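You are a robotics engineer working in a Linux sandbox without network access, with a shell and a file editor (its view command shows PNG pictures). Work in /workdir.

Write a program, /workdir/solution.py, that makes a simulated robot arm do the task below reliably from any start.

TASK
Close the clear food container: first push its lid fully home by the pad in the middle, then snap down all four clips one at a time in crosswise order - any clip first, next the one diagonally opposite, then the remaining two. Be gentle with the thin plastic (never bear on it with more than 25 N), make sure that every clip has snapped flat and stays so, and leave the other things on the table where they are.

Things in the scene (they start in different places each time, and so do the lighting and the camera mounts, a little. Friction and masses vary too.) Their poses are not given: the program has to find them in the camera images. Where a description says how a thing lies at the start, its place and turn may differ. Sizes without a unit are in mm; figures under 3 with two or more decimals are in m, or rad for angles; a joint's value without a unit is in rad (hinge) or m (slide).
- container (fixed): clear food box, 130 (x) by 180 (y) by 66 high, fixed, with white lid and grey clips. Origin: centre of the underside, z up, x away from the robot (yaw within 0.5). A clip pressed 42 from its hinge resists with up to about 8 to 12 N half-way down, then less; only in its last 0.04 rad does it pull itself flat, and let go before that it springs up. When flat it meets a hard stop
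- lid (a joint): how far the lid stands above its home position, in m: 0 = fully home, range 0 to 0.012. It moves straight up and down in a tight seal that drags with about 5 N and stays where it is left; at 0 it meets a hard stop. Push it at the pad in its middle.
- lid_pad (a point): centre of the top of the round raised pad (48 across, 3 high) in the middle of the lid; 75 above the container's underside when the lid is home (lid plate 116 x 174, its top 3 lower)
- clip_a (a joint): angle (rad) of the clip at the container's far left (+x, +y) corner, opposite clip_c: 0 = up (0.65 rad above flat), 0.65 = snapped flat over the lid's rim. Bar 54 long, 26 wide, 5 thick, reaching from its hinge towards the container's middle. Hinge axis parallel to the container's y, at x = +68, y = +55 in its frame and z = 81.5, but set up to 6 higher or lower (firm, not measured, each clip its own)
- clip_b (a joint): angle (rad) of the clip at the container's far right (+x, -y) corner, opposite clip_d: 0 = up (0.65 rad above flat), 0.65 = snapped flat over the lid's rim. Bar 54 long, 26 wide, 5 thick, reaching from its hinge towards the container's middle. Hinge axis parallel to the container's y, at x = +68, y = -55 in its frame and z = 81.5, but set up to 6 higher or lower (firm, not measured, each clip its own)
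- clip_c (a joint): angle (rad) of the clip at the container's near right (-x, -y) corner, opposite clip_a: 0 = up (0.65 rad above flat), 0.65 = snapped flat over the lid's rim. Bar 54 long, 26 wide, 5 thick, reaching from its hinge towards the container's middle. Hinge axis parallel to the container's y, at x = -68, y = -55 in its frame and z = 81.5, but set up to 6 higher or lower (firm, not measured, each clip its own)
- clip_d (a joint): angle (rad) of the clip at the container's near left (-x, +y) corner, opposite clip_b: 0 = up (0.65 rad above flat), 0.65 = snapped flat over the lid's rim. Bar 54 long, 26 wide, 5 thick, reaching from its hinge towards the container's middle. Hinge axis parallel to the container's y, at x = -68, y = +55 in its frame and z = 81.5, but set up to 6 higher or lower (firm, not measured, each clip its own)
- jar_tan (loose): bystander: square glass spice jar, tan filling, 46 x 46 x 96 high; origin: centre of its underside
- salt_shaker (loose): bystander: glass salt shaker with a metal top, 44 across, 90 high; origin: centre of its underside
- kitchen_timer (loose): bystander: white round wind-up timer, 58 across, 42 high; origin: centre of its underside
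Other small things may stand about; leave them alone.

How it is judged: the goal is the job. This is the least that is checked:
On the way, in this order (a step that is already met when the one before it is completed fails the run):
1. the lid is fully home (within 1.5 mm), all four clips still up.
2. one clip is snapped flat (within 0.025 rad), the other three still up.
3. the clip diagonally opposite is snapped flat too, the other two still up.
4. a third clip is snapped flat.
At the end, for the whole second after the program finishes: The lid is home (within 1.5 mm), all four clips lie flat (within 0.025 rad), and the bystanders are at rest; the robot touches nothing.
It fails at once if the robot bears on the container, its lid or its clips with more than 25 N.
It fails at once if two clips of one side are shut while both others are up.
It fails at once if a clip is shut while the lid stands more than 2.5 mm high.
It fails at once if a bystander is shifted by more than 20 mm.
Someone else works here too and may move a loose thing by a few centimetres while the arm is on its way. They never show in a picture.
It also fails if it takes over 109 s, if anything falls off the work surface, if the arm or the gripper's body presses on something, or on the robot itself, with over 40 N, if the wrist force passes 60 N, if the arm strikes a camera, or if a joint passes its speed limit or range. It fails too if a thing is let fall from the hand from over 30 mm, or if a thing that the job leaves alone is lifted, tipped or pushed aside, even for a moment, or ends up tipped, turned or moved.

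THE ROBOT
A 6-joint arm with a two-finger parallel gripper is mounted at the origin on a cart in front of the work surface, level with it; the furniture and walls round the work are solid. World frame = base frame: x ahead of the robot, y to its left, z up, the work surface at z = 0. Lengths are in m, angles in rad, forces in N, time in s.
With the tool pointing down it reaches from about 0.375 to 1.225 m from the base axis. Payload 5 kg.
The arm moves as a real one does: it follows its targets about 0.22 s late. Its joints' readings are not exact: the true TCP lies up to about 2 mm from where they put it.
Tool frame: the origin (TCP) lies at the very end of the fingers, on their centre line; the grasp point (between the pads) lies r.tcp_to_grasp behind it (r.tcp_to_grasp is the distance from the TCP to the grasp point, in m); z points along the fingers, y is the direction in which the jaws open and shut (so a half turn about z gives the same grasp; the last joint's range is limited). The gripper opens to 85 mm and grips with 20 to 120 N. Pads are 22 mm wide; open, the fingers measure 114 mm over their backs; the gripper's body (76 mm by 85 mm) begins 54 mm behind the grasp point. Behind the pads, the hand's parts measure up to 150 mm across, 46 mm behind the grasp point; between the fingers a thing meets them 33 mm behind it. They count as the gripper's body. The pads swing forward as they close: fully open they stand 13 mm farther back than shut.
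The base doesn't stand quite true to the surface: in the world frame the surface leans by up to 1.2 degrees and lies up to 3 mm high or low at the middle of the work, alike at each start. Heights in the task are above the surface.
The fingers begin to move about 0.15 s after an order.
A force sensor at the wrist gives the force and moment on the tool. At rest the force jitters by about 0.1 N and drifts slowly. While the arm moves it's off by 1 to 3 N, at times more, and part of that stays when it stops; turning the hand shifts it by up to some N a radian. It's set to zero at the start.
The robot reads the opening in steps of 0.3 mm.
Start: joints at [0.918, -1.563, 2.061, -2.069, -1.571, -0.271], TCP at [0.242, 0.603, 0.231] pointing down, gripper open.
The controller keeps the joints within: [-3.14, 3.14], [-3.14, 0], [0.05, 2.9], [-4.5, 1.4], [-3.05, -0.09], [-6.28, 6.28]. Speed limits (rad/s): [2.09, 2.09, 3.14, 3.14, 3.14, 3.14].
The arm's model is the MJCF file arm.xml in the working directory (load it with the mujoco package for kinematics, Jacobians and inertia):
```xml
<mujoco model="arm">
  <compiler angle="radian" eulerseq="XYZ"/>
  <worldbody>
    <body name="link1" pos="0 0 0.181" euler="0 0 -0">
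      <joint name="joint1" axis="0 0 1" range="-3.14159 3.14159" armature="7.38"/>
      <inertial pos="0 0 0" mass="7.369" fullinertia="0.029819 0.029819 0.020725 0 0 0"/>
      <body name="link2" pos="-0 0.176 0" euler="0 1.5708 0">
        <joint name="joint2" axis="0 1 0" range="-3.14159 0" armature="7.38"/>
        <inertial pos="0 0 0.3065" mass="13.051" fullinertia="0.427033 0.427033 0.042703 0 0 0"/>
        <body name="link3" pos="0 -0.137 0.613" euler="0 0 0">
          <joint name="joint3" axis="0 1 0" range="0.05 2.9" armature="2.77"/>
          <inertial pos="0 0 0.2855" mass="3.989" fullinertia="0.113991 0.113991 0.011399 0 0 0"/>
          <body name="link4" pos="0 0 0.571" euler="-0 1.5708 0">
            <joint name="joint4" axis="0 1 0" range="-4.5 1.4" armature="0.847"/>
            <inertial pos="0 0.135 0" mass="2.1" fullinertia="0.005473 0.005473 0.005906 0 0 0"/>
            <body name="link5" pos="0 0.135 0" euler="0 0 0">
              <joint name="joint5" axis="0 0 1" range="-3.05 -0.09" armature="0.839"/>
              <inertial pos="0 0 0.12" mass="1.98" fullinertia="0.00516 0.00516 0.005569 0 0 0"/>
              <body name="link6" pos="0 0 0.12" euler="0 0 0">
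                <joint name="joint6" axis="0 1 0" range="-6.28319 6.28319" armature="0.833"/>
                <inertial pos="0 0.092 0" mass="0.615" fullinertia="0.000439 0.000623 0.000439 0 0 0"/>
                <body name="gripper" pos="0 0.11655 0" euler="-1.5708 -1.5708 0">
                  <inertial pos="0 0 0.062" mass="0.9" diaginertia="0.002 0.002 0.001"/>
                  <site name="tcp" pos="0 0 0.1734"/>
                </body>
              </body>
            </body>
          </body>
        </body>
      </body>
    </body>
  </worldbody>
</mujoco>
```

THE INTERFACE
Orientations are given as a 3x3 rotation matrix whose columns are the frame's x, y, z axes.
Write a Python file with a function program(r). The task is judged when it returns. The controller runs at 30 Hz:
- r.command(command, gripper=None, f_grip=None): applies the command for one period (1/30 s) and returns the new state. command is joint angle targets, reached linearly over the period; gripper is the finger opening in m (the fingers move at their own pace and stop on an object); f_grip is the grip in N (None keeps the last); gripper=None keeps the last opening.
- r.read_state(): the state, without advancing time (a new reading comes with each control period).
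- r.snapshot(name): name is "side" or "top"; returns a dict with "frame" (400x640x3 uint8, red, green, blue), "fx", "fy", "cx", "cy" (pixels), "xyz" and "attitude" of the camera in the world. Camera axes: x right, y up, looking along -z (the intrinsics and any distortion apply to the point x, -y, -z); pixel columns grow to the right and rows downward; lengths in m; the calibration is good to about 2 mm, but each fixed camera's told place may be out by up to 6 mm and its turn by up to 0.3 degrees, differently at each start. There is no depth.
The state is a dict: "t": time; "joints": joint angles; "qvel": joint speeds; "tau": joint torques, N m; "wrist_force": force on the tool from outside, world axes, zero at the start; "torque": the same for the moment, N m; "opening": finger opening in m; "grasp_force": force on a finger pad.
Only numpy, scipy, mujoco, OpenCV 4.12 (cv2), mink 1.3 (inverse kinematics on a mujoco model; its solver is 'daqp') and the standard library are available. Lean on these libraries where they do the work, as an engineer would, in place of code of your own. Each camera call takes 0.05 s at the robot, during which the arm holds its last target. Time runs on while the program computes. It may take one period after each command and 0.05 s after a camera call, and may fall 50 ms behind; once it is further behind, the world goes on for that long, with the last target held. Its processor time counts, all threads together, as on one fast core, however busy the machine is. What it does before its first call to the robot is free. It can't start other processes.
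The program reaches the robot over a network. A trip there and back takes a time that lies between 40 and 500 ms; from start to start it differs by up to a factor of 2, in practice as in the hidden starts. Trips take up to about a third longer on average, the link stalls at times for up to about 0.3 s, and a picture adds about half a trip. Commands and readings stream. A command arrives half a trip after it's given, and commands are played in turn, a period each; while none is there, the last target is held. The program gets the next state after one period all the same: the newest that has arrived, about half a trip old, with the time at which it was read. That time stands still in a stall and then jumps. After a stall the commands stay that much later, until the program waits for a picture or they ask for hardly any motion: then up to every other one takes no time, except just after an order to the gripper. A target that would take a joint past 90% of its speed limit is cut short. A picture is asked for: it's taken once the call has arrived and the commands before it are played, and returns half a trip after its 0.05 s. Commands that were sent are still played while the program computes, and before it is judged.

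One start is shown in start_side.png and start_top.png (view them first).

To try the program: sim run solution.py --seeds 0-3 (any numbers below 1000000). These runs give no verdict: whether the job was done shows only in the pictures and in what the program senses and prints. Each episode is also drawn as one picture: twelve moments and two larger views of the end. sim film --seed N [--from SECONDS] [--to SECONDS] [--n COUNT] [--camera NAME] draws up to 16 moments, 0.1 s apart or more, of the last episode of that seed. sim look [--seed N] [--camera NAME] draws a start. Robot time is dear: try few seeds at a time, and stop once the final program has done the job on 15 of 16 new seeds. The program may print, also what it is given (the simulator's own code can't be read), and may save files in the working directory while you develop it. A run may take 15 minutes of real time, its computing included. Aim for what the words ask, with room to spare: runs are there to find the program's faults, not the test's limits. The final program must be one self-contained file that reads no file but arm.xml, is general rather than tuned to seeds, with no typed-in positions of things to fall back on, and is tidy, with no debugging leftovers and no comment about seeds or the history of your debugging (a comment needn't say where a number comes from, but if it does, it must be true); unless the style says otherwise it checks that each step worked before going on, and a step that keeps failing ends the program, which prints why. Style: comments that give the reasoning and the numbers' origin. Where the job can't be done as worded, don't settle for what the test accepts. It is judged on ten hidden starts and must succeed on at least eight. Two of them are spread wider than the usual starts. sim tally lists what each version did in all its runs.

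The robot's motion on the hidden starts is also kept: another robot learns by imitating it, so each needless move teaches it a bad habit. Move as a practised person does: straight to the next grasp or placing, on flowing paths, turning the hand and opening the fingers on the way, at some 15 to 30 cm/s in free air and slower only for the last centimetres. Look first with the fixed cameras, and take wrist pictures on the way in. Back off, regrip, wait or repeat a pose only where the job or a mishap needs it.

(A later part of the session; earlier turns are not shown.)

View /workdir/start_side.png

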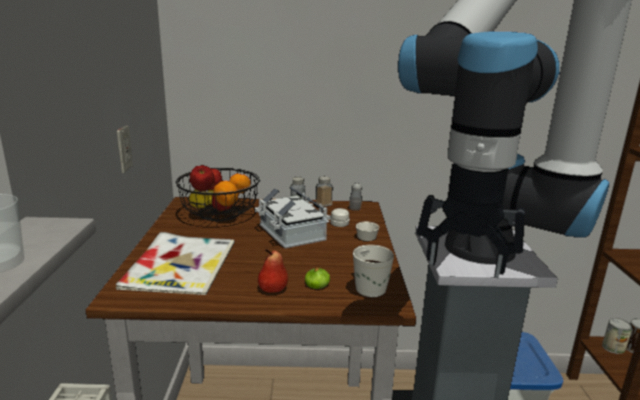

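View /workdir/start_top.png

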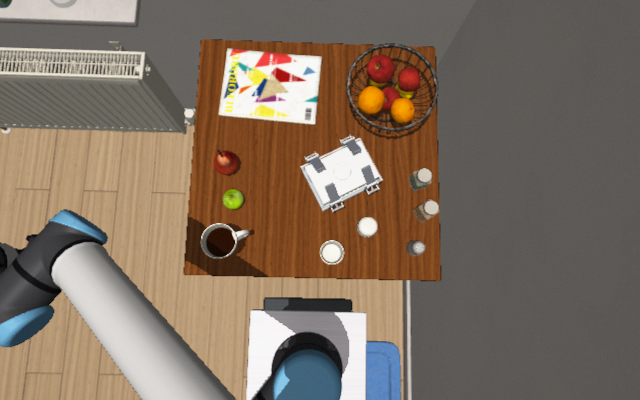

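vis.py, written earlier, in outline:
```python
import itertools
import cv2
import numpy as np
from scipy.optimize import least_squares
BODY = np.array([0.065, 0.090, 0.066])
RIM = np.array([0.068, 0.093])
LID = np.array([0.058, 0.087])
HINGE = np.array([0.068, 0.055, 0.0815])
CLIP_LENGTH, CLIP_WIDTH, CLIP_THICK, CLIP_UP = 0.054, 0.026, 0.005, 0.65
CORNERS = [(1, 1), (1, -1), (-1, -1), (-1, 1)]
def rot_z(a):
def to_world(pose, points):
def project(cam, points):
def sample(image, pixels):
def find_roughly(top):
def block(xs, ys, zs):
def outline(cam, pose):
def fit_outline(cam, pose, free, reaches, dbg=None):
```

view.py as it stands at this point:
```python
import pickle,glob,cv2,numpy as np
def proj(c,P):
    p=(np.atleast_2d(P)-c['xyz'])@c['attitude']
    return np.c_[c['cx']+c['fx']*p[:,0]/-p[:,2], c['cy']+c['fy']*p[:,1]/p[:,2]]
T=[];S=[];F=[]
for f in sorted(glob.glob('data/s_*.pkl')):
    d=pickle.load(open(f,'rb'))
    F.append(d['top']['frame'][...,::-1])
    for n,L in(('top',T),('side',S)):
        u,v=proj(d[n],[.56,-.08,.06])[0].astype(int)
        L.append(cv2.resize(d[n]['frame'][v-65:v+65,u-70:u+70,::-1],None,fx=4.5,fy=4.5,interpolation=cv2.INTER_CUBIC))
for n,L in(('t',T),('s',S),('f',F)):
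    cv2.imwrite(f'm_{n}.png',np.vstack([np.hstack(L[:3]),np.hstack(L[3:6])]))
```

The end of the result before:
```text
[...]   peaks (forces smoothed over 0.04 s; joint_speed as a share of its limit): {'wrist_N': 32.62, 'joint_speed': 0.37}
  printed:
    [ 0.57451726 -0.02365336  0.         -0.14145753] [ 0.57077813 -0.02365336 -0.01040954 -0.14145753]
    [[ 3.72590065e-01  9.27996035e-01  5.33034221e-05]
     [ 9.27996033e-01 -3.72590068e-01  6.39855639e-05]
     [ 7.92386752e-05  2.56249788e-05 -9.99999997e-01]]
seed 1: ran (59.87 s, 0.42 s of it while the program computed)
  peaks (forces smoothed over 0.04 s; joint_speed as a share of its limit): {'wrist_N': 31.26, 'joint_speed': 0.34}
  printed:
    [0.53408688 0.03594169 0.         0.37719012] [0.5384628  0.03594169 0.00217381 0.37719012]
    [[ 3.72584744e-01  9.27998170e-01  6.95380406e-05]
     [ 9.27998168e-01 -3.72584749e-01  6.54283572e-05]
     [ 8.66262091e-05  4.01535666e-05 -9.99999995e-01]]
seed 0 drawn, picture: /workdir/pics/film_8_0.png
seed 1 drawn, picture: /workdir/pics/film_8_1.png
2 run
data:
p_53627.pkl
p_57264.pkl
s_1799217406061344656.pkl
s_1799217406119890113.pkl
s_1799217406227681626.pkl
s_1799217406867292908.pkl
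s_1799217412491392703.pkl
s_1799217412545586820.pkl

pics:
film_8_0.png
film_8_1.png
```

```bash
cd /workdir; cat > plot.py <<'E'
import cv2,numpy as np
def plot(series,title='',w=900,h=330):
    im=np.full((h,w,3),255,'u1');X=np.concatenate([s[0] for s in series]);Y=np.concatenate([s[1] for s in series])
    x0,x1,y0,y1=X.min(),X.max()+1e-9,Y.min(),Y.max()+1e-9
    fx=lambda x:45+(x-x0)/(x1-x0)*(w-55);fy=lambda y:h-20-(y-y0)/(y1-y0)*(h-40)
    def ticks(a,b):
        s=10**np.floor(np.log10((b-a)/6));s*=[m for m in(1,2,5,10) if (b-a)/s/m<14][0];return np.arange(np.ceil(a/s)*s,b,s)
    for t in ticks(x0,x1):cv2.line(im,(int(fx(t)),20),(int(fx(t)),h-20),(225,)*3);cv2.putText(im,'%g'%round(t,4),(int(fx(t))-10,h-5),0,.4,(0,0,0))
    for t in ticks(y0,y1):cv2.line(im,(45,int(fy(t))),(w,int(fy(t))),(225,)*3);cv2.putText(im,'%g'%round(t,4),(2,int(fy(t))+4),0,.4,(0,0,0))
    for s,c in zip(series,[(0,0,255),(0,160,0),(255,0,0),(0,0,0),(200,0,200),(0,160,200)]*9):
        cv2.polylines(im,[np.c_[fx(s[0]),fy(s[1])].astype('i4')],False,c,1,cv2.LINE_AA)
    cv2.putText(im,title,(50,14),0,.5,(0,0,0));return im
E
cat > pp.py <<'E'
import pickle,glob;from plot import *
C=[]
for f in sorted(glob.glob('data/p_*.pkl')):
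    L=pickle.load(open(f,'rb'))['log'];t=np.arange(len(L))/30
    c=[plot([(t,L[:,8+i]) for i in range(3)],'F'),plot([(t,np.minimum(L[:,4]*1e3,140)),(t,np.minimum(140,L[:,7]*1e3))],'z')]
    for tag in(1,3,4):
        i=np.where(L[:,0]==tag)[0];s=slice(i[0],i[-1]+85);c.append(plot([(L[s,7]*1e3,L[s,8+i]) for i in range(3)],'F vs z meas %d'%tag))
    C.append(np.vstack(c)); print((t-L[:,1])[::100].round(2),L[-1,14])
cv2.imwrite('m_t.png',np.hstack(C))
E
python pp.py
```

View /workdir/m_t.png

View /workdir/pics/film_8_0.png

```text
[-0.84 -0.84 -0.84 -0.84 -0.85 -0.83 -1.32 -1.32 -1.33 -1.32 -1.32 -1.33
 -1.57 -1.56 -1.56 -1.57 -1.56] 0.0
[-1.   -1.   -0.99 -1.02 -1.02 -1.01 -1.66 -1.7  -2.02 -2.02 -2.02 -2.
 -2.02 -2.   -2.   -2.33] 0.0
```

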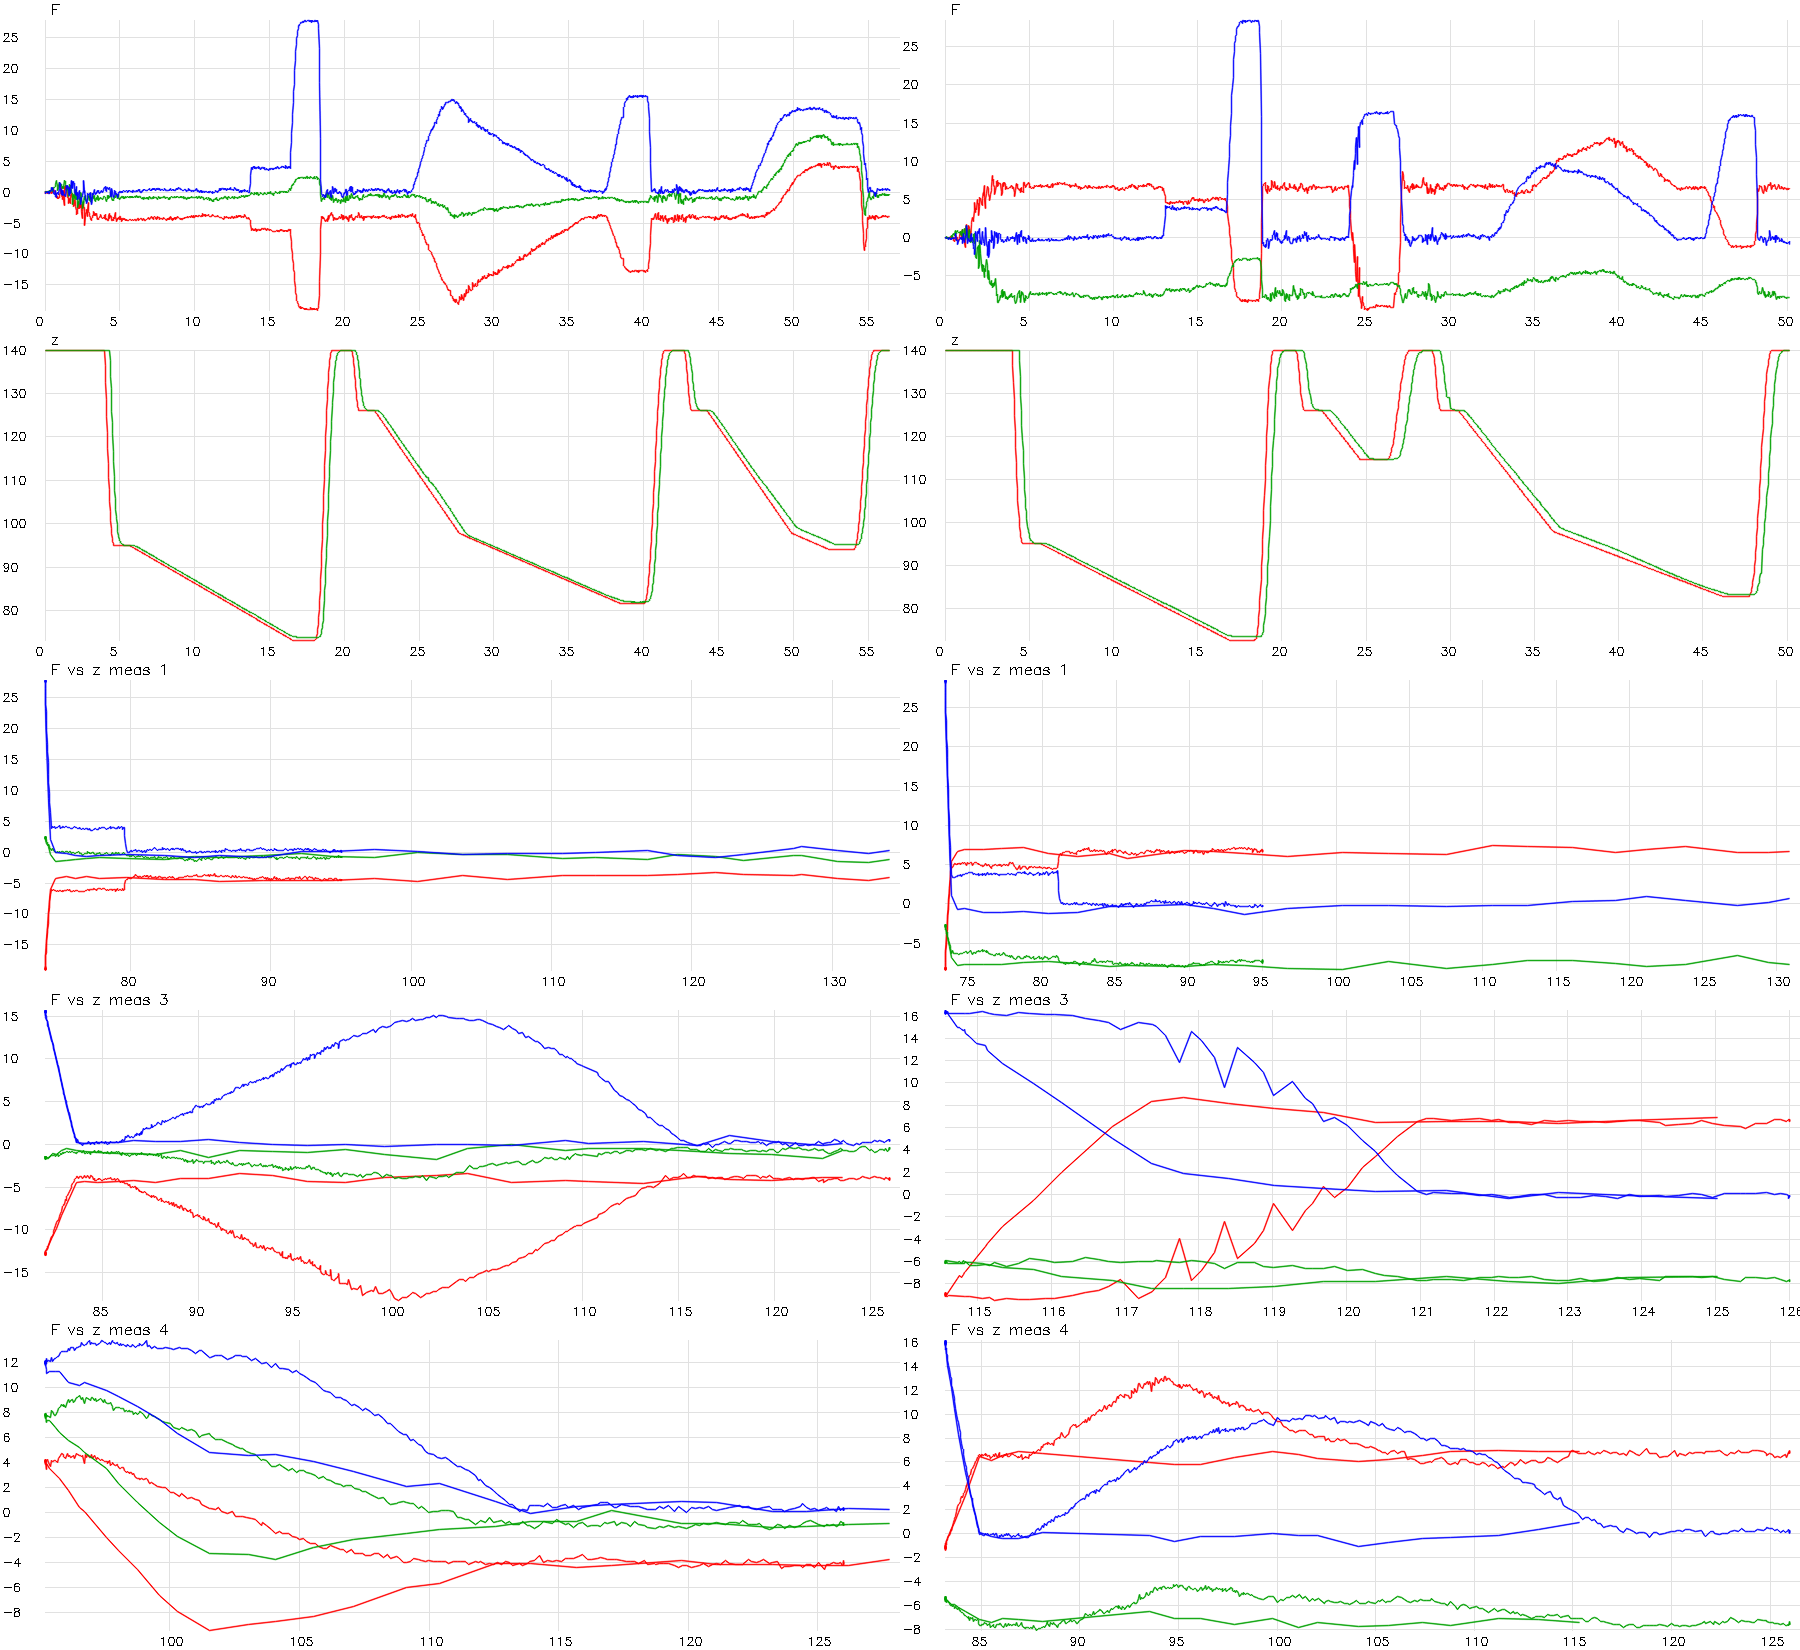

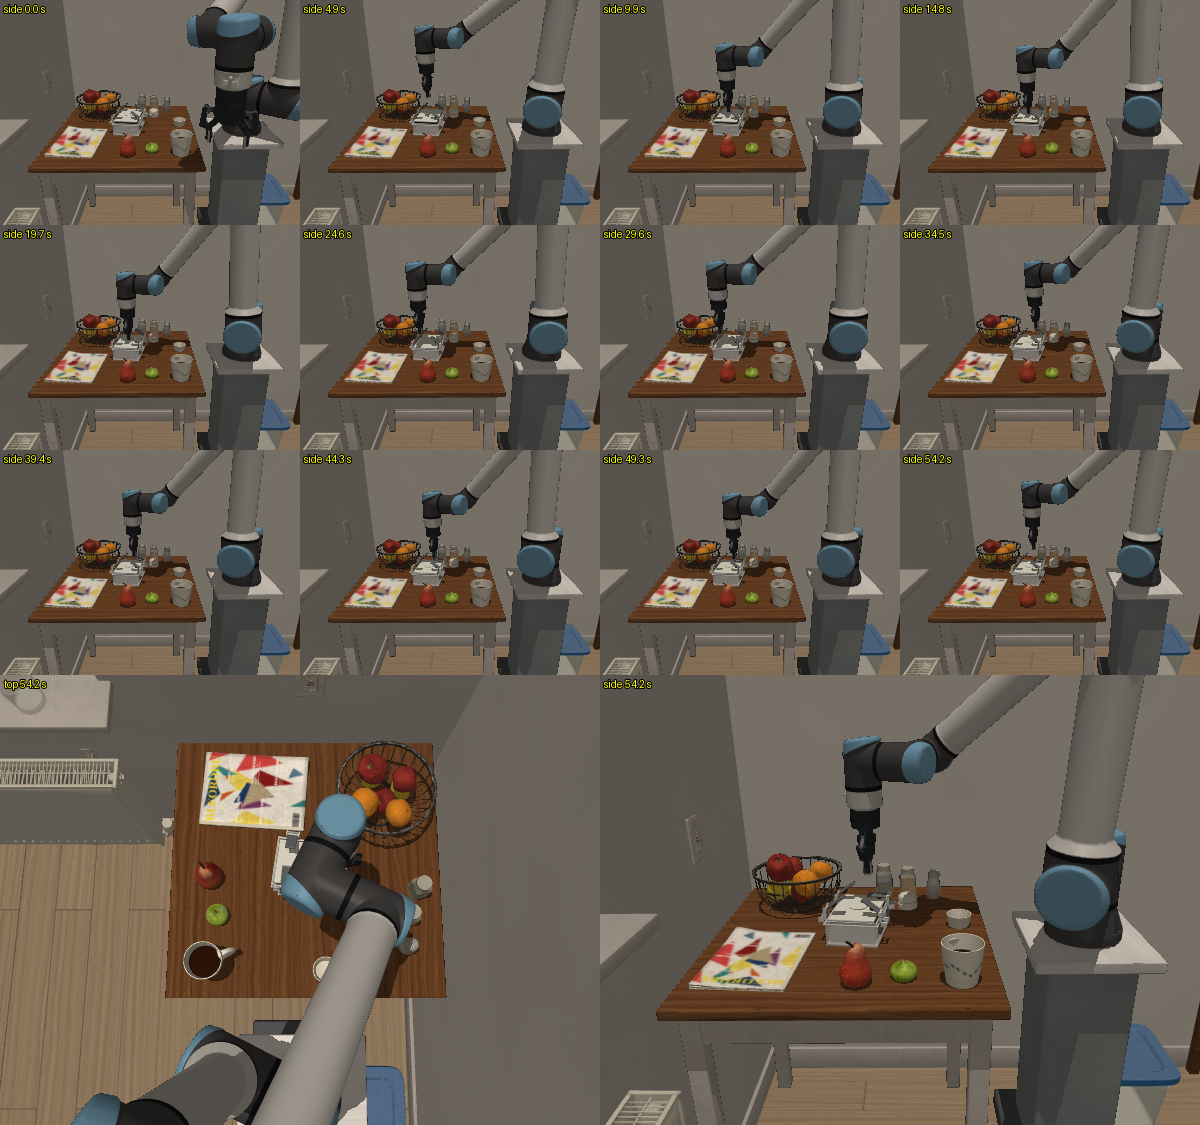

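```bash
cd /workdir; cat > pq.py <<'E'
import pickle,glob;from plot import *;from vis import *
np.set_printoptions(precision=2,suppress=True,linewidth=200)
R=[];A=[];B=[]
for f in sorted(glob.glob('data/p_*.pkl')):
    d=pickle.load(open(f,'rb'));L=d['log'];row=[]
    for k,c in enumerate(d['pics'][:4]):
        u,v=project(c,d['pose'][:3]+[0,0,.1 if k!=1 else .25]).astype(int)-50
        row.append(cv2.resize(c['frame'][v:v+100,u:u+100,::-1],None,fx=4.7,fy=4.7,interpolation=cv2.INTER_CUBIC))
    R.append(np.hstack(row))
    for tag in(1,3,4):
        i=np.where(L[:,0]==tag)[0];z=L[i[0]-5:i[0]].mean(0);h=L[i[-1]+35:i[-1]+44].mean(0)
        F=h[8:11]-z[8:11];Mo=h[11:14]-z[11:14];Q=rot_z(d['pose'][3])
        print(tag,'F',F,'box',F@Q,'M box mNm',Mo@Q*1e3,'defl',(h[5:8]-h[2:5])*1e3,'z',h[7]*1e3,'zero',(z[5:8]-z[2:5])*1e3,h[14])
        A.append(F);B.append((h[5:8]-h[2:5])*1e3)
    i=np.where(L[:,0]==1)[0][-1]
    print(np.c_[L[i-15:i+22,[4,7]]*1e3,L[i-15:i+22,8:11]])
C=np.linalg.lstsq(np.array(A),np.array(B),rcond=None)[0].T;print(C*1e3,np.linalg.inv(C))
cv2.imwrite('m_t.png',np.vstack(R))
E
python pq.py
```

View /workdir/m_t.png

```text
1 F [-14.45   3.17  27.57] box [-12.26   8.27  27.57] M box mNm [2385.98 3570.84   -8.24] defl [ 0.31 -0.03  0.65] z 73.91347034536768 zero [0.   0.   0.01] 0.0
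3 F [-8.79 -1.03 15.14] box [-8.55  2.28 15.14] M box mNm [ 703.35 2341.09   -1.91] defl [ 0.17 -0.08  0.38] z 82.00850738992993 zero [-0.  0.  0.] 0.0
4 F [ 8.18  8.78 11.81] box [10.83  5.15 11.81] M box mNm [ 1413.23 -3229.88    14.69] defl [1.54 0.01 1.2 ] z 95.18511381777714 zero [ 0.   -0.    0.01] 0.0
[[ 74.27  75.07  -6.31   0.04   4.01]
 [ 74.2   75.01  -6.17  -0.01   3.89]
 [ 74.13  74.95  -6.18   0.1    4.24]
 [ 74.07  74.86  -6.3   -0.03   4.21]
 [ 74.    74.8   -6.18   0.1    4.06]
 [ 73.93  74.74  -6.33  -0.1    4.01]
 [ 73.87  74.68  -6.17  -0.07   3.9 ]
 [ 73.8   74.61  -6.22   0.1    4.19]
 [ 73.73  74.53  -6.     0.34   4.06]
 [ 73.67  74.48  -6.08   0.36   3.97]
 [ 73.6   74.42  -6.29   0.54   4.09]
 [ 73.53  74.35  -6.04   0.35   3.89]
 [ 73.47  74.28  -6.83   0.54   6.37]
 [ 73.4   74.25  -7.98   0.67   8.07]
 [ 73.33  74.21  -8.96   0.85   9.52]
 [ 73.27  74.18  -9.94   1.17  11.29]
 [ 73.27  74.15 -10.73   1.08  12.58]
 [ 73.27  74.13 -11.52   1.21  14.56]
 [ 73.27  74.1  -12.46   1.48  16.25]
 [ 73.27  74.08 -13.05   1.5   17.38]
 [ 73.27  74.04 -14.38   1.72  19.7 ]
 [ 73.27  74.02 -15.37   1.78  21.29]
 [ 73.27  73.99 -16.27   1.97  22.83]
 [ 73.27  73.97 -16.75   2.    23.85]
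 [ 73.27  73.95 -17.59   2.11  24.93]
 [ 73.27  73.95 -17.77   2.17  25.45]
 [ 73.27  73.95 -17.88   2.2   25.98]
 [ 73.27  73.93 -18.17   2.38  26.58]
 [ 73.27  73.93 -18.43   2.27  26.94]
 [ 73.27  73.92 -18.62   2.44  26.98]
 [ 73.27  73.92 -18.72   2.15  27.15]
 [ 73.27  73.92 -18.55   2.42  27.36]
 [ 73.27  73.92 -18.84   2.42  27.5 ]
 [ 73.27  73.92 -18.73   2.45  27.54]
 [ 73.27  73.91 -18.84   2.42  27.53]
 [ 73.27  73.91 -18.76   2.36  27.51]
 [ 73.27  73.92 -18.74   2.4   27.62]]
1 F [-15.01   4.58  28.72] box [-15.5    2.42  28.72] M box mNm [ 840.78 4438.49   -3.92] defl [ 0.33 -0.02  0.75] z 73.345504720117 zero [-0.   -0.    0.01] 0.0
3 F [-15.48   1.62  16.4 ] box [-15.55  -0.58  16.4 ] M box mNm [-152.16 4622.46    0.63] defl [-0.47  0.1   0.07] z 114.56994828241928 zero [-0.   -0.    0.02] 0.0
4 F [-8.    2.11 15.9 ] box [-8.22  0.96 15.9 ] M box mNm [ 328.29 2439.9    -3.62] defl [ 0.21 -0.14  0.44] z 83.17284875134817 zero [-0.    0.    0.02] 0.0
[[73.6  74.53  5.31 -6.33  3.75]
 [73.53 74.45  5.08 -6.3   3.52]
 [73.47 74.38  5.02 -6.32  3.81]
 [73.4  74.37  5.1  -6.28  3.6 ]
 [73.33 74.29  5.11 -6.44  3.64]
 [73.27 74.23  5.01 -6.26  3.58]
 [73.2  74.17  5.18 -6.31  3.43]
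 [73.13 74.1   5.01 -6.37  3.51]
 [73.07 73.98  5.13 -6.36  3.36]
 [73.   73.92  4.88 -6.36  3.35]
 [72.93 73.83  4.69 -5.95  3.35]
 [72.87 73.78  4.7  -6.28  3.72]
 [72.8  73.74  4.14 -5.74  5.64]
 [72.73 73.7   3.13 -5.48  7.17]
 [72.67 73.67  2.13 -5.09  8.85]
 [72.6  73.64  1.29 -4.98 10.61]
 [72.6  73.61  0.51 -4.7  12.24]
 [72.6  73.59 -0.12 -4.67 13.43]
 [72.6  73.57 -0.76 -4.55 14.58]
 [72.6  73.54 -1.5  -4.13 16.3 ]
 [72.6  73.5  -2.75 -3.99 18.69]
 [72.6  73.49 -3.24 -3.63 19.61]
 [72.6  73.46 -4.04 -3.72 21.03]
 [72.6  73.43 -5.22 -3.34 23.39]
 [72.6  73.4  -5.94 -3.25 24.41]
 [72.6  73.4  -6.5  -3.15 25.45]
 [72.6  73.38 -6.89 -3.08 25.86]
 [72.6  73.38 -7.08 -3.03 26.29]
 [72.6  73.37 -7.11 -2.86 26.59]
 [72.6  73.37 -7.51 -2.97 27.27]
 [72.6  73.36 -7.87 -2.89 27.62]
 [72.6  73.35 -7.84 -2.71 27.69]
 [72.6  73.35 -7.84 -2.71 27.69]
 [72.6  73.36 -7.96 -2.81 28.1 ]
 [72.6  73.35 -8.14 -2.92 28.22]
 [72.6  73.35 -8.1  -2.82 28.29]
 [72.6  73.35 -8.27 -2.8  28.27]]
[[103.03 -13.55  67.74]
 [-16.94  35.49 -15.04]
 [ 56.89   7.72  54.68]] [[ 31.49  19.35 -33.68]
 [  1.08  27.25   6.16]
 [-32.91 -23.98  52.46]]
```

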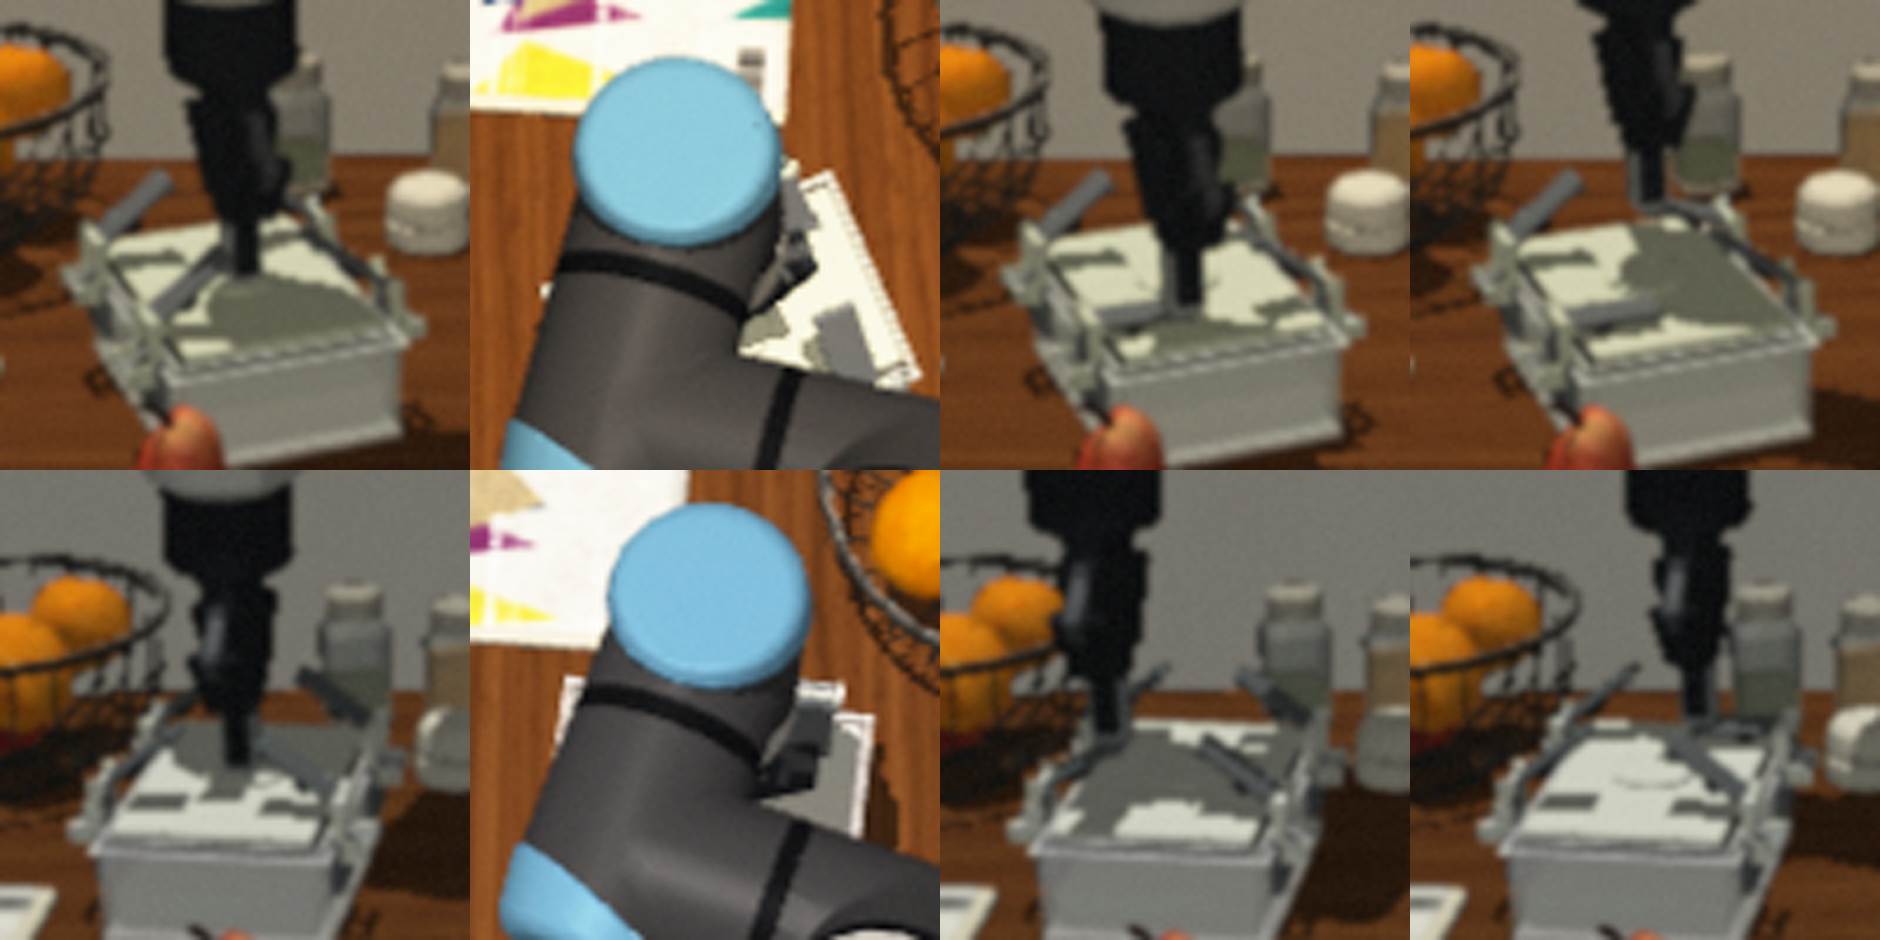

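```bash
cd /workdir; cat > solution.py <<'E'
"""Close the food container: push the lid home, then snap the four clips down crosswise.

The box is found once, in the two fixed cameras. The rest is done by touch, with the shut
fingertips pointing straight down.

The arm is stiff and news of a contact comes some tenths of a second late, so stopping on a
force threshold alone would be too late. Wherever a hard stop may lie, the target is therefore
kept within a short "lead" of the last height that was read. That bounds the force however
late the readings are, and stops the hand by itself when the link stalls.

Units: m, rad, N, s. A pose of the box is (x, y, z, yaw) of its origin in the world.
"""
import itertools

import cv2
import mink
import mujoco
import numpy as np
from scipy.interpolate import BPoly
from scipy.optimize import least_squares

# ---- The container, from the task's description ----
BODY = np.array([0.065, 0.090, 0.066])      # half length, half width, height
RIM = np.array([0.068, 0.093])              # half sizes of the rim; read off the top pictures
LID = np.array([0.058, 0.087])
PAD_HOME, LID_TRAVEL = 0.075, 0.012
HINGE = np.array([0.068, 0.055, 0.0815])
HINGE_SPREAD = 0.006
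CLIP_LENGTH, CLIP_WIDTH, CLIP_THICK, CLIP_UP = 0.054, 0.026, 0.005, 0.65
# Name and corner, in the order of closing: each pair is a diagonal, and c to b is the
# shortest step from one diagonal to the other.
CLIPS = {"a": (1, 1), "c": (-1, -1), "b": (1, -1), "d": (-1, 1)}

# ---- Heights above the box's underside ----
FLAT_LOW = HINGE[2] - HINGE_SPREAD + CLIP_THICK / 2     # top of a flat clip, lowest hinge
FLAT_HIGH = FLAT_LOW + 2 * HINGE_SPREAD                 # the same, highest hinge
TIP_HIGH = FLAT_HIGH + CLIP_LENGTH * np.sin(CLIP_UP)    # no raised clip stands higher
HOP = TIP_HIGH + 0.025                                  # level of the curves' control points
# Before the first touch: surface 3 mm, its lean about 1 mm, the joints' readings 2 mm.
HEIGHT_DOUBT = 0.006
# After the lid's stop is felt: mainly the lean (1.2 degrees) over the 60 mm out to a clip.
CLIP_DOUBT = 0.002

# ---- Motion ----
PERIOD = 1 / 30
FREE_SPEED, FREE_ACCEL = 0.28, 0.5
PRESS_SPEED, PRESS_ACCEL = 0.025, 0.03
EASE_TIME = 0.15        # the target closes on its limit with this time constant
PRESS_TIMEOUT = 15.0    # several times what a press takes
TRIES = 3

# ---- Pressing ----
# A push up on the fingers also bends the arm outward by nearly as much (measured). Drawing
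# the target towards the base by this slope cancels that, which takes the lid's stop from
# the measured 29 N/mm to about 14 N/mm.
LID_SLANT = 0.85
LID_LEAD = 0.0011       # at 14 N/mm, some 17 N if the stop lies right at the last reading
LID_STOP_FORCE = 10.0   # twice the seal's drag
CLIP_LEAD = 0.001       # a clip's stop measured about 8 N/mm; it is stiffer nearer the hinge
# A clip's resistance fades by about 1 N/mm (measured) and is gone 2 mm before its stop, so
# each newton still felt vouches for more free travel than this.
CLIP_LEAD_PER_NEWTON = 0.0006
CLIP_STOP_RISE = 3.5    # a rise by this much after the resistance has faded is the stop
FORCE_DOUBT = 1.0       # the sensor's error while the arm creeps
FREE_FORCE = 3.0        # below this nothing is pushing on the fingers
GIVE_UP_FORCE = 20.0    # short of the 25 N that the plastic bears
# The fingertips' friction is near 1: lagging behind the clip's tip, which swings inward,
# they jam it; gaining on the tip by this slope, their friction helps to close it.
CLIP_GAIN = 0.12
# Where the 22 mm wide fingertips are centred (box x) at TIP_HIGH. They end up about 21 mm
# from the middle, well on the bar with the cameras 10 mm wrong either way.
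CLIP_ENTRY = 0.045

UP = np.array([0.0, 0.0, 1.0])


class StepFailed(Exception):
    """A step did not work; the text says why."""


def rot_z(angle):
    c, s = np.cos(angle), np.sin(angle)
    return np.array([[c, -s, 0], [s, c, 0], [0, 0, 1]])


def to_world(pose, points):
    return np.asarray(points) @ rot_z(pose[3]).T + pose[:3]


def at_height(point, z):
    return np.array([point[0], point[1], z])


# ---------------------------------------------------------------- finding the box

def project(cam, points):
    p = (points - cam["xyz"]) @ cam["attitude"]
    return np.stack([cam["cx"] - cam["fx"] * p[..., 0] / p[..., 2],
                     cam["cy"] + cam["fy"] * p[..., 1] / p[..., 2]], axis=-1)


def sample(image, pixels):
    pixels = pixels.astype(np.float32)
    return cv2.remap(image, pixels[..., 0], pixels[..., 1], cv2.INTER_LINEAR)


def find_roughly(top):
    """Match a drawing of the white lid and grey clips to a plan view; return pose and score."""
    step, half, border = 0.004, 31, 0.02    # the drawing holds the box at any yaw
    xs, ys = np.arange(0.25, 1.0, step), np.arange(-0.45, 0.45, step)   # all of the table
    grid = np.stack(np.meshgrid(xs, ys, [HINGE[2]], indexing="ij"), axis=-1)[:, :, 0]
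    whiteness = sample(top["frame"].min(axis=2).astype(np.float32), project(top, grid))
    u, v = step * np.mgrid[-half:half + 1, -half:half + 1]
    tip = HINGE[0] - CLIP_LENGTH * np.cos(CLIP_UP)
    pose, best = None, -np.inf
    for yaw in np.arange(-np.pi / 2, np.pi / 2, 0.06):      # a half turn looks the same
        x = np.abs(u * np.cos(yaw) + v * np.sin(yaw))
        y = np.abs(v * np.cos(yaw) - u * np.sin(yaw))
        drawing = ((x < RIM[0]) & (y < RIM[1])).astype(np.float32)
        drawing[(x > tip) & (x < HINGE[0]) & (np.abs(y - HINGE[1]) < CLIP_WIDTH / 2)] = 0.3
        near = ((x < RIM[0] + border) & (y < RIM[1] + border)).astype(np.float32)
        score = cv2.matchTemplate(whiteness, drawing, cv2.TM_CCOEFF_NORMED, mask=near)
        score[~np.isfinite(score)] = 0      # a blank patch has no correlation
        i, j = np.unravel_index(score.argmax(), score.shape)
        if score[i, j] > best:
            pose, best = np.array([xs[i + half], ys[j + half], 0, yaw]), score[i, j]
    return pose, best


def outline(cam, pose):
    """Points (box frame) on the silhouette of body and rim, and their outward image normals."""
    def block(xs, ys, zs):
        return np.array(list(itertools.product(xs, ys, zs)))

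    def hull(corners):
        pixels = project(cam, to_world(pose, corners)).astype(np.float32)
        order = cv2.convexHull(pixels, returnPoints=False)[:, 0]
        return corners[order], pixels[order]

    body = block((-BODY[0], BODY[0]), (-BODY[1], BODY[1]), (0, BODY[2]))
    rim = block((-RIM[0], RIM[0]), (-RIM[1], RIM[1]), (BODY[2] - 0.004, BODY[2]))
    # The heights of the lid and of the clips with their brackets are unknown, so generous
    # blocks round them serve only to blank out the silhouette there.
    lid = block((-LID[0], LID[0]), (-LID[1], LID[1]), (BODY[2], PAD_HOME + LID_TRAVEL))
    clip = block((0.02, 0.092), (0.032, 0.078), (0.04, TIP_HIGH))
    hulls = [hull(part) for part in [body, rim, lid] + [clip * [*c, 1] for c in CLIPS.values()]]

    points, normals = [], []
    for corners, pixels in hulls[:2]:
        others = [other for _, other in hulls if other is not pixels]
        for i in range(len(corners)):
            edge = pixels[i] - pixels[i - 1]
            length = np.linalg.norm(edge)
            for s in np.arange(2, length - 2, 1.5) / length:
                pixel = (pixels[i - 1] + s * edge).tolist()
                if all(cv2.pointPolygonTest(other, pixel, False) < 0 for other in others):
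                    points.append(corners[i - 1] + s * (corners[i] - corners[i - 1]))
                    normals.append([edge[1] / length, -edge[0] / length])
    return np.array(points), np.array(normals)


def fit_outline(cam, pose, free, reaches):
    """Fit the pose's entries `free` to the box's edge against the wood.

    Each round looks for the edge within `reach` pixels. Returns the pose and the share of the
    outline that lies on an edge.
    """
    frame = cam["frame"].astype(np.float32)
    # Zero on wood, lit or shaded, and on fruit; high on anything grey or white.
    greyness = np.clip(frame[..., 2] - 0.45 * frame[..., 0], 0, 60)
    pose = pose.copy()
    for reach in reaches:
        points, normals = outline(cam, pose)
        across = normals[:, None]
        offsets = np.arange(-reach, reach + 0.1, 0.25)[:, None]
        lines = project(cam, to_world(pose, points))[:, None] + offsets * across
        drop = sample(greyness, lines - across) - sample(greyness, lines + across)
        edges = lines[np.arange(len(lines)), drop.argmax(axis=1)]
        seen = drop.max(axis=1) > 12

        def misfit(values):
            # Blur swells the outline evenly; that is fitted too, and held near zero.
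            swell, pose[free] = values[0], values[1:]
            gaps = ((project(cam, to_world(pose, points)) - edges) * normals).sum(axis=1)
            return np.append(gaps[seen] + swell, swell)

        fit = least_squares(misfit, np.append(0, pose[free]), loss="cauchy",
                            f_scale=reach / 5, x_scale="jac")
        gaps = misfit(fit.x)[:-1]
    return pose, np.sum(np.abs(gaps) < 0.8) / len(points)


def find_box(r):
    """The box's pose, with z still taken as zero."""
    top = r.snapshot("top")
    pose, score = find_roughly(top)
    if score < 0.6:         # the box scores above 0.8
        raise StepFailed(f"nothing in the top picture looks like the box (score {score:.2f})")
    pose, share = fit_outline(top, pose, [0, 1, 3], (5, 3, 2))
    if share < 0.6:
        raise StepFailed(f"only {share:.0%} of the box's outline was found")
    # Each camera's told pose is some mm out. The side camera sees x as well as the top one
    # does, so their mean is better than either; fruit may hide too much of the box from it.
    from_side, share = fit_outline(r.snapshot("side"), pose, [0, 2], (8, 4, 2))
    if share > 0.5 and abs(from_side[0] - pose[0]) < 0.025:
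        pose[0] = (pose[0] + from_side[0]) / 2
    return pose


# ---------------------------------------------------------------- moving the hand

class Hand:
    """Streams fingertip targets, tool pointing down and jaws shut, and keeps the readings."""

    def __init__(self, r, model):
        self.r = r
        self.state = r.read_state()
        self.planned = mink.Configuration(model, self.state["joints"])
        self.sensed = mink.Configuration(model)
        self.task = mink.FrameTask("tcp", "site", position_cost=1.0, orientation_cost=1.0)
        self.limits = [mink.ConfigurationLimit(model)]
        tcp = self.planned.get_transform_frame_to_world("tcp", "site")
        x_axis = tcp.rotation().as_matrix()[:, 0]
        self.target = tcp.translation().copy()
        self.yaw = np.arctan2(x_axis[1], x_axis[0])
        self.speed = 0.0
        self.heights, self.forces = [self.target[2]], [self.state["wrist_force"]]
        self.zero = np.zeros(3)

    @property
    def height(self):
        """The fingertips' height in the newest reading."""
        return self.heights[-1]

    @property
    def force(self):
        """The force on the fingers, over the last two readings."""
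        return np.mean(self.forces[-2:], axis=0) - self.zero

    def step(self, target):
        """Command one period's motion to `target`."""
        self.speed = np.linalg.norm(target - self.target) / PERIOD
        self.target = target
        down = mink.SO3.from_matrix(rot_z(self.yaw) @ np.diag([1.0, -1.0, -1.0]))
        self.task.set_target(mink.SE3.from_rotation_and_translation(down, target))
        for _ in range(2):
            velocity = mink.solve_ik(self.planned, [self.task], PERIOD, "daqp", limits=self.limits)
            self.planned.integrate_inplace(velocity, PERIOD)
        state = self.r.command(self.planned.q, gripper=0.0, f_grip=60)
        if state["t"] > self.state["t"]:
            self.sensed.update(state["joints"])
            tcp = self.sensed.get_transform_frame_to_world("tcp", "site")
            self.heights.append(tcp.translation()[2])
            self.forces.append(state["wrist_force"])
        self.state = state

    def tare(self, clear):
        """Zero the sensor on the latest readings from above `clear`, where nothing can touch."""
        free = np.flatnonzero(np.array(self.heights) > clear)[-20:]
        self.zero = np.mean([self.forces[i] for i in free], axis=0)

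    def glide(self, controls, end_speed, yaw=None):
        """Follow the Bezier curve from here through `controls`, turning to `yaw` on the way."""
        curve = BPoly(np.array([self.target, *controls])[:, None], [0, 1])
        u = np.linspace(0, 1, 300)
        ds = np.linalg.norm(np.diff(curve(u), axis=0), axis=1)
        tangent, bend = curve(u, 1), curve(u, 2)
        curvature = (np.linalg.norm(np.cross(tangent, bend), axis=1)
                     / np.linalg.norm(tangent, axis=1) ** 3)
        speed = np.minimum(FREE_SPEED, np.sqrt(FREE_ACCEL / (curvature + 1e-6)))
        speed[0], speed[-1] = 0.0, end_speed
        # Leave room to speed up and to brake on either side of every slow place.
        s = np.append(0, np.cumsum(ds))
        speed = np.sqrt((speed ** 2 + 2 * FREE_ACCEL * np.abs(s[:, None] - s)).min(axis=1))
        times = np.append(0, np.cumsum(2 * ds / (speed[1:] + speed[:-1])))

        start_yaw = self.yaw
        for t in np.linspace(0, times[-1], int(np.ceil(times[-1] / PERIOD)) + 1)[1:]:
            if yaw is not None:     # done early, since turning shifts the force sensor's zero
                part = min(1.0, t / (0.75 * times[-1]))
                self.yaw = start_yaw + (yaw - start_yaw) * part ** 2 * (3 - 2 * part)
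            self.step(curve(np.interp(t, times, u)))

    def sink(self, lowest, drift):
        """Go down for one period, never below `lowest`, moving by `drift` per unit of depth."""
        slant = drift - UP
        speed = min(PRESS_SPEED, self.speed / np.linalg.norm(slant) + PRESS_ACCEL * PERIOD,
                    max(0.0, self.target[2] - lowest) / EASE_TIME)
        self.step(self.target + slant * speed * PERIOD)

    def hop(self, level, entry, back):
        """Lift straight off, cross towards `level` and come down to `entry` from `back` of it."""
        above, over = at_height(self.target, level), at_height(entry + back, level)
        self.glide([above, above, over, entry + back, entry], PRESS_SPEED)

    def lift(self, level):
        self.glide([at_height(self.target, level)], 0.0)


# ---------------------------------------------------------------- the lid

def press_lid(hand, toward_base):
    """Push down on the pad until the lid's stop is felt; return the height of the stop."""
    highest_stop = PAD_HOME + HEIGHT_DOUBT
    for _ in range(int(PRESS_TIMEOUT / PERIOD)):
        hand.tare(highest_stop + LID_TRAVEL)
        if hand.force[2] > LID_STOP_FORCE:
            if hand.height > highest_stop + 0.001:
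                raise StepFailed("the fingers met something firm above the lid's home")
            return hand.height
        if hand.height < PAD_HOME - HEIGHT_DOUBT - 0.001:
            raise StepFailed("no stop was felt where the lid's home should be")
        near_stop = hand.target[2] < highest_stop + 0.001
        hand.sink(min(highest_stop, hand.height - LID_LEAD), near_stop * LID_SLANT * toward_base)
    raise StepFailed("the lid would not go down")


def close_lid(hand, pose):
    """Go to the pad and push the lid home; return the height of the box's underside."""
    # The jaws' axis goes along the box's y, so that the hand's narrow side faces the clips
    # opposite and the pads' width lies along each bar. Either half turn will do.
    yaw = hand.yaw + (pose[3] - hand.yaw + np.pi / 2) % np.pi - np.pi / 2
    entry = at_height(pose, PAD_HOME + LID_TRAVEL + HEIGHT_DOUBT)
    # The start is well above all that stands on the table: stay up there until near the box.
    over = at_height(entry, hand.target[2])
    hand.glide([over, over, over, entry], PRESS_SPEED, yaw)
    if hand.state["opening"] > 0.003:
        raise StepFailed("the fingers did not shut")

    shoulder = hand.planned.q[0]
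    toward_base = -np.array([np.cos(shoulder), np.sin(shoulder), 0])
    for attempt in range(TRIES):
        try:
            return press_lid(hand, toward_base) - PAD_HOME
        except StepFailed as fault:
            print(f"lid, try {attempt + 1}: {fault}")
            hand.lift(HOP)
            if attempt + 1 < TRIES:
                hand.glide([entry], PRESS_SPEED)
    raise StepFailed("the lid could not be pushed home")


# ---------------------------------------------------------------- the clips

def inward_slope(height):
    """How far to move inward per unit of descent, at this height above the box's underside.

    At a given height the clip with the lowest hinge stands steepest and its tip swings inward
    fastest, so gaining on that one gains on any.
    """
    corner = np.arctan2(CLIP_THICK / 2, CLIP_LENGTH)    # the tip's upper edge is what is touched
    rise = (height - HINGE[2] + HINGE_SPREAD) / CLIP_LENGTH
    return np.tan(np.arcsin(np.clip(rise, 0, np.sin(CLIP_UP + corner)))) + CLIP_GAIN


def press_clip(hand, base, inward):
    """Swing a clip down until it has snapped and its stop is felt; return the stop's height."""
    highest_stop = base + FLAT_HIGH + CLIP_DOUBT
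    least = np.inf      # the least resistance since the clip's half-way point
    for _ in range(int(PRESS_TIMEOUT / PERIOD)):
        hand.tare(base + TIP_HIGH + CLIP_DOUBT)
        force = hand.force
        lead = CLIP_LEAD
        if hand.height < highest_stop + 0.005:      # any clip is about half-way down by here
            least = min(least, force[2])
            lead += CLIP_LEAD_PER_NEWTON * max(0.0, least - FORCE_DOUBT)
        risen = force[2] > max(least, 0.0) + CLIP_STOP_RISE
        if risen and least < FREE_FORCE:
            return hand.height
        if risen or np.linalg.norm(force) > GIVE_UP_FORCE:
            raise StepFailed(f"it jammed at {np.linalg.norm(force):.0f} N")
        if hand.height < base + FLAT_LOW - CLIP_DOUBT - 0.001:
            raise StepFailed("the fingers went past it")
        # Meet the stop straight down, since a sideways push there would only add force.
        swing = np.clip(least - FORCE_DOUBT, 0, 1) * inward_slope(hand.target[2] - base)
        hand.sink(min(highest_stop, hand.height - lead), swing * inward)
    raise StepFailed("it would not go down")


def stayed_flat(hand, stop, since):
    """Whether the fingers came away freely, in the readings from index `since` on.

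    A clip that has not latched springs up after the fingers and pushes on them as they rise.
    """
    low, high = stop + 0.005, stop + 0.022
    for _ in range(int(PRESS_TIMEOUT / PERIOD)):
        heights = np.array(hand.heights[since:])
        if heights.max(initial=0) > high:
            rising = heights[:np.argmax(heights > high)]
            felt = [hand.forces[since + i] - hand.zero for i in np.flatnonzero(rising > low)]
            # If a stall swallowed these readings, the snap and the stop remain as evidence.
            return not felt or np.linalg.norm(np.mean(felt, axis=0)) < FREE_FORCE
        hand.step(hand.target)
    raise StepFailed("the arm did not lift off")


def close_clips(hand, pose):
    """Close the clips in turn. Each is checked on the way to the next, before that is touched."""
    base = pose[2]

    def inward(name):
        return rot_z(pose[3]) @ [-CLIPS[name][0], 0, 0]

    def go_to(name, farther_out=0.0):
        above = 0.004
        slope = inward_slope(TIP_HIGH)
        spot = [CLIP_ENTRY + slope * above + farther_out, HINGE[1], TIP_HIGH + above]
        entry = to_world(pose, np.multiply(spot, [*CLIPS[name], 1]))
        hand.hop(base + HOP, entry, 0.008 * (UP - slope * inward(name)))

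    names = list(CLIPS)
    go_to(names[0])
    for name, following in zip(names, names[1:] + [None]):
        for attempt in range(TRIES):
            if attempt:     # slipping off the tip is the likeliest mishap: aim nearer the hinge
                go_to(name, 0.004 * attempt)
            try:
                stop = press_clip(hand, base, inward(name))
            except StepFailed as fault:
                print(f"clip {name}, try {attempt + 1}: {fault}")
                continue
            since = len(hand.heights)
            if following:
                go_to(following)
            else:
                hand.lift(base + HOP)
            if stayed_flat(hand, stop, since):
                print(f"clip {name} snapped flat, {1000 * (stop - base):.1f} mm up")
                break
            print(f"clip {name}, try {attempt + 1}: it sprang up again")
        else:
            hand.lift(base + HOP + 0.01)
            raise StepFailed(f"clip {name} could not be closed")


def program(r):
    hand = Hand(r, mujoco.MjModel.from_xml_path("arm.xml"))
    try:
        pose = find_box(r)
        pose[2] = close_lid(hand, pose)
        print(f"lid home; box at {np.round(pose[:3], 4)}, yaw {pose[3]:.2f}")
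        close_clips(hand, pose)
    except StepFailed as fault:
        print(f"Stopped: {fault}")
        return
    print("The container is closed.")
E
cat > dev_tail.py <<'E'

import pickle as _pk
_LOG=[];_P={}
_step=Hand.step
def _s(self,t):
    _step(self,t);self.sensed.update(self.state['joints'])
    _LOG.append(np.r_[self.state['t'],t,self.sensed.get_transform_frame_to_world('tcp','site').translation(),self.state['wrist_force']-self.zero,self.state['torque']])
Hand.step=_s
_cc=close_clips
def close_clips(h,p): _P['pose']=p.copy(); _cc(h,p)
_sf=stayed_flat
def stayed_flat(h,stop,since):
    o=_sf(h,stop,since);z=np.array(h.heights[since:]);z=z[:np.argmax(z>stop+.022)];i=np.flatnonzero(z>stop+.005)
    print('   lift',len(i),np.round(np.mean([h.forces[since+k]-h.zero for k in i],0),1) if len(i) else None);return o
_prog=program
def program(r):
    top=r.snapshot('top');side=r.snapshot('side')
    _prog(r)
    for _ in range(10): r.command(_H[0].planned.q)
    _pk.dump(dict(log=np.array(_LOG),pose=_P.get('pose'),top=top,side=side,end=r.snapshot('side')),open('data/r_%d.pkl'%(top['xyz'][0]*1e6),'wb'))
_H=[];_i=Hand.__init__
def _ii(s,*a):_i(s,*a);_H.append(s)
Hand.__init__=_ii
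E
cat > offline.py <<'E'
# kinematic dry run: clearance of the fingertip from the raised clips during the hops, with a lagging arm
from solution import *
import pickle,glob,time
for f in sorted(glob.glob('data/s_*.pkl')):
    d=pickle.load(open(f,'rb'))
    class R: snapshot=staticmethod(lambda n:d[n])
    t=time.process_time();print(find_box(R),find_roughly(d['top'])[1],time.process_time()-t)
class R:
    q=np.array([0.918,-1.563,2.061,-2.069,-1.571,-0.271]);t=0
    def read_state(s):return dict(t=s.t,joints=s.q,wrist_force=np.zeros(3),opening=0)
    def command(s,q,**k):s.t+=1/30;s.q=s.q+(q-s.q)*(1/30/.22);P.append(h.target.copy());return s.read_state()
P=[];h=Hand(R(),mujoco.MjModel.from_xml_path('arm.xml'));pose=np.array([.55,0,0,0.])
def rep(n,up):
    global P
    A=np.array(P);B=A.copy()
    for i in range(1,len(B)):B[i]=B[i-1]+(A[i]-B[i-1])/30/.22
    v=np.linalg.norm(np.diff(A,axis=0),axis=1)*30;o=[]
    for X in(A,B):
        X=X-pose[:3];m=9
        for c in up:
            x=X[:,0]*CLIPS[c][0];y=X[:,1]*CLIPS[c][1];k=(x>.0235-.011-.012)&(x<.05)&(abs(y-.055)<.013+.009+.012)
            if k.any():m=min(m,X[k,2].min()-TIP_HIGH)
        o.append(round(m*1e3,1))
    print(n,'T %.2f vmax %.2f zmax %.3f'%(len(A)/30,v.max(),A[:,2].max()),'clear',o);P=[]
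e=at_height(pose,.093);o=at_height(e,.231);t=time.process_time();h.glide([o,o,o,e],.025,0.);print((time.process_time()-t)/len(P));rep('in','abcd')
st=np.array([.545,0,.074]);up='acbd'
for n in 'acbd':
    h.target=st;sl=inward_slope(TIP_HIGH);iw=np.array([-CLIPS[n][0],0,0])
    h.hop(HOP,to_world(pose,np.multiply([CLIP_ENTRY+sl*.004,.055,TIP_HIGH+.004],[*CLIPS[n],1])),.008*(UP-sl*iw));rep(n,up);up=up[1:]
    st=to_world(pose,np.multiply([.02,.055,.078],[*CLIPS[n],1]))
E
python offline.py
```

```text
[0.53622386 0.03593189 0.         0.37683283] 0.8543604 0.6649685860000001
[0.55031762 0.07153832 0.         0.16486678] 0.8628154 0.6596182460000002
[ 0.57263    -0.02369738  0.         -0.14117611] 0.8353372 0.656194186
[ 0.52788955  0.0331903   0.         -0.08267737] 0.8422786 0.654351428
[ 0.53919194  0.02464762  0.         -0.48477018] 0.8418517 0.6665885059999996
[ 0.5621286   0.04504424  0.         -0.43058424] 0.81424856 0.6653330769999997
0.00018882179439251747
in T 3.57 vmax 0.28 zmax 0.231 clear [np.float64(95.5), np.float64(85.7)]
a T 1.27 vmax 0.19 zmax 0.143 clear [np.float64(4.0), np.float64(9.3)]
c T 1.40 vmax 0.25 zmax 0.143 clear [np.float64(4.0), np.float64(9.4)]
b T 1.23 vmax 0.18 zmax 0.143 clear [np.float64(4.0), np.float64(9.3)]
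d T 1.40 vmax 0.25 zmax 0.143 clear [np.float64(4.0), np.float64(9.4)]
```

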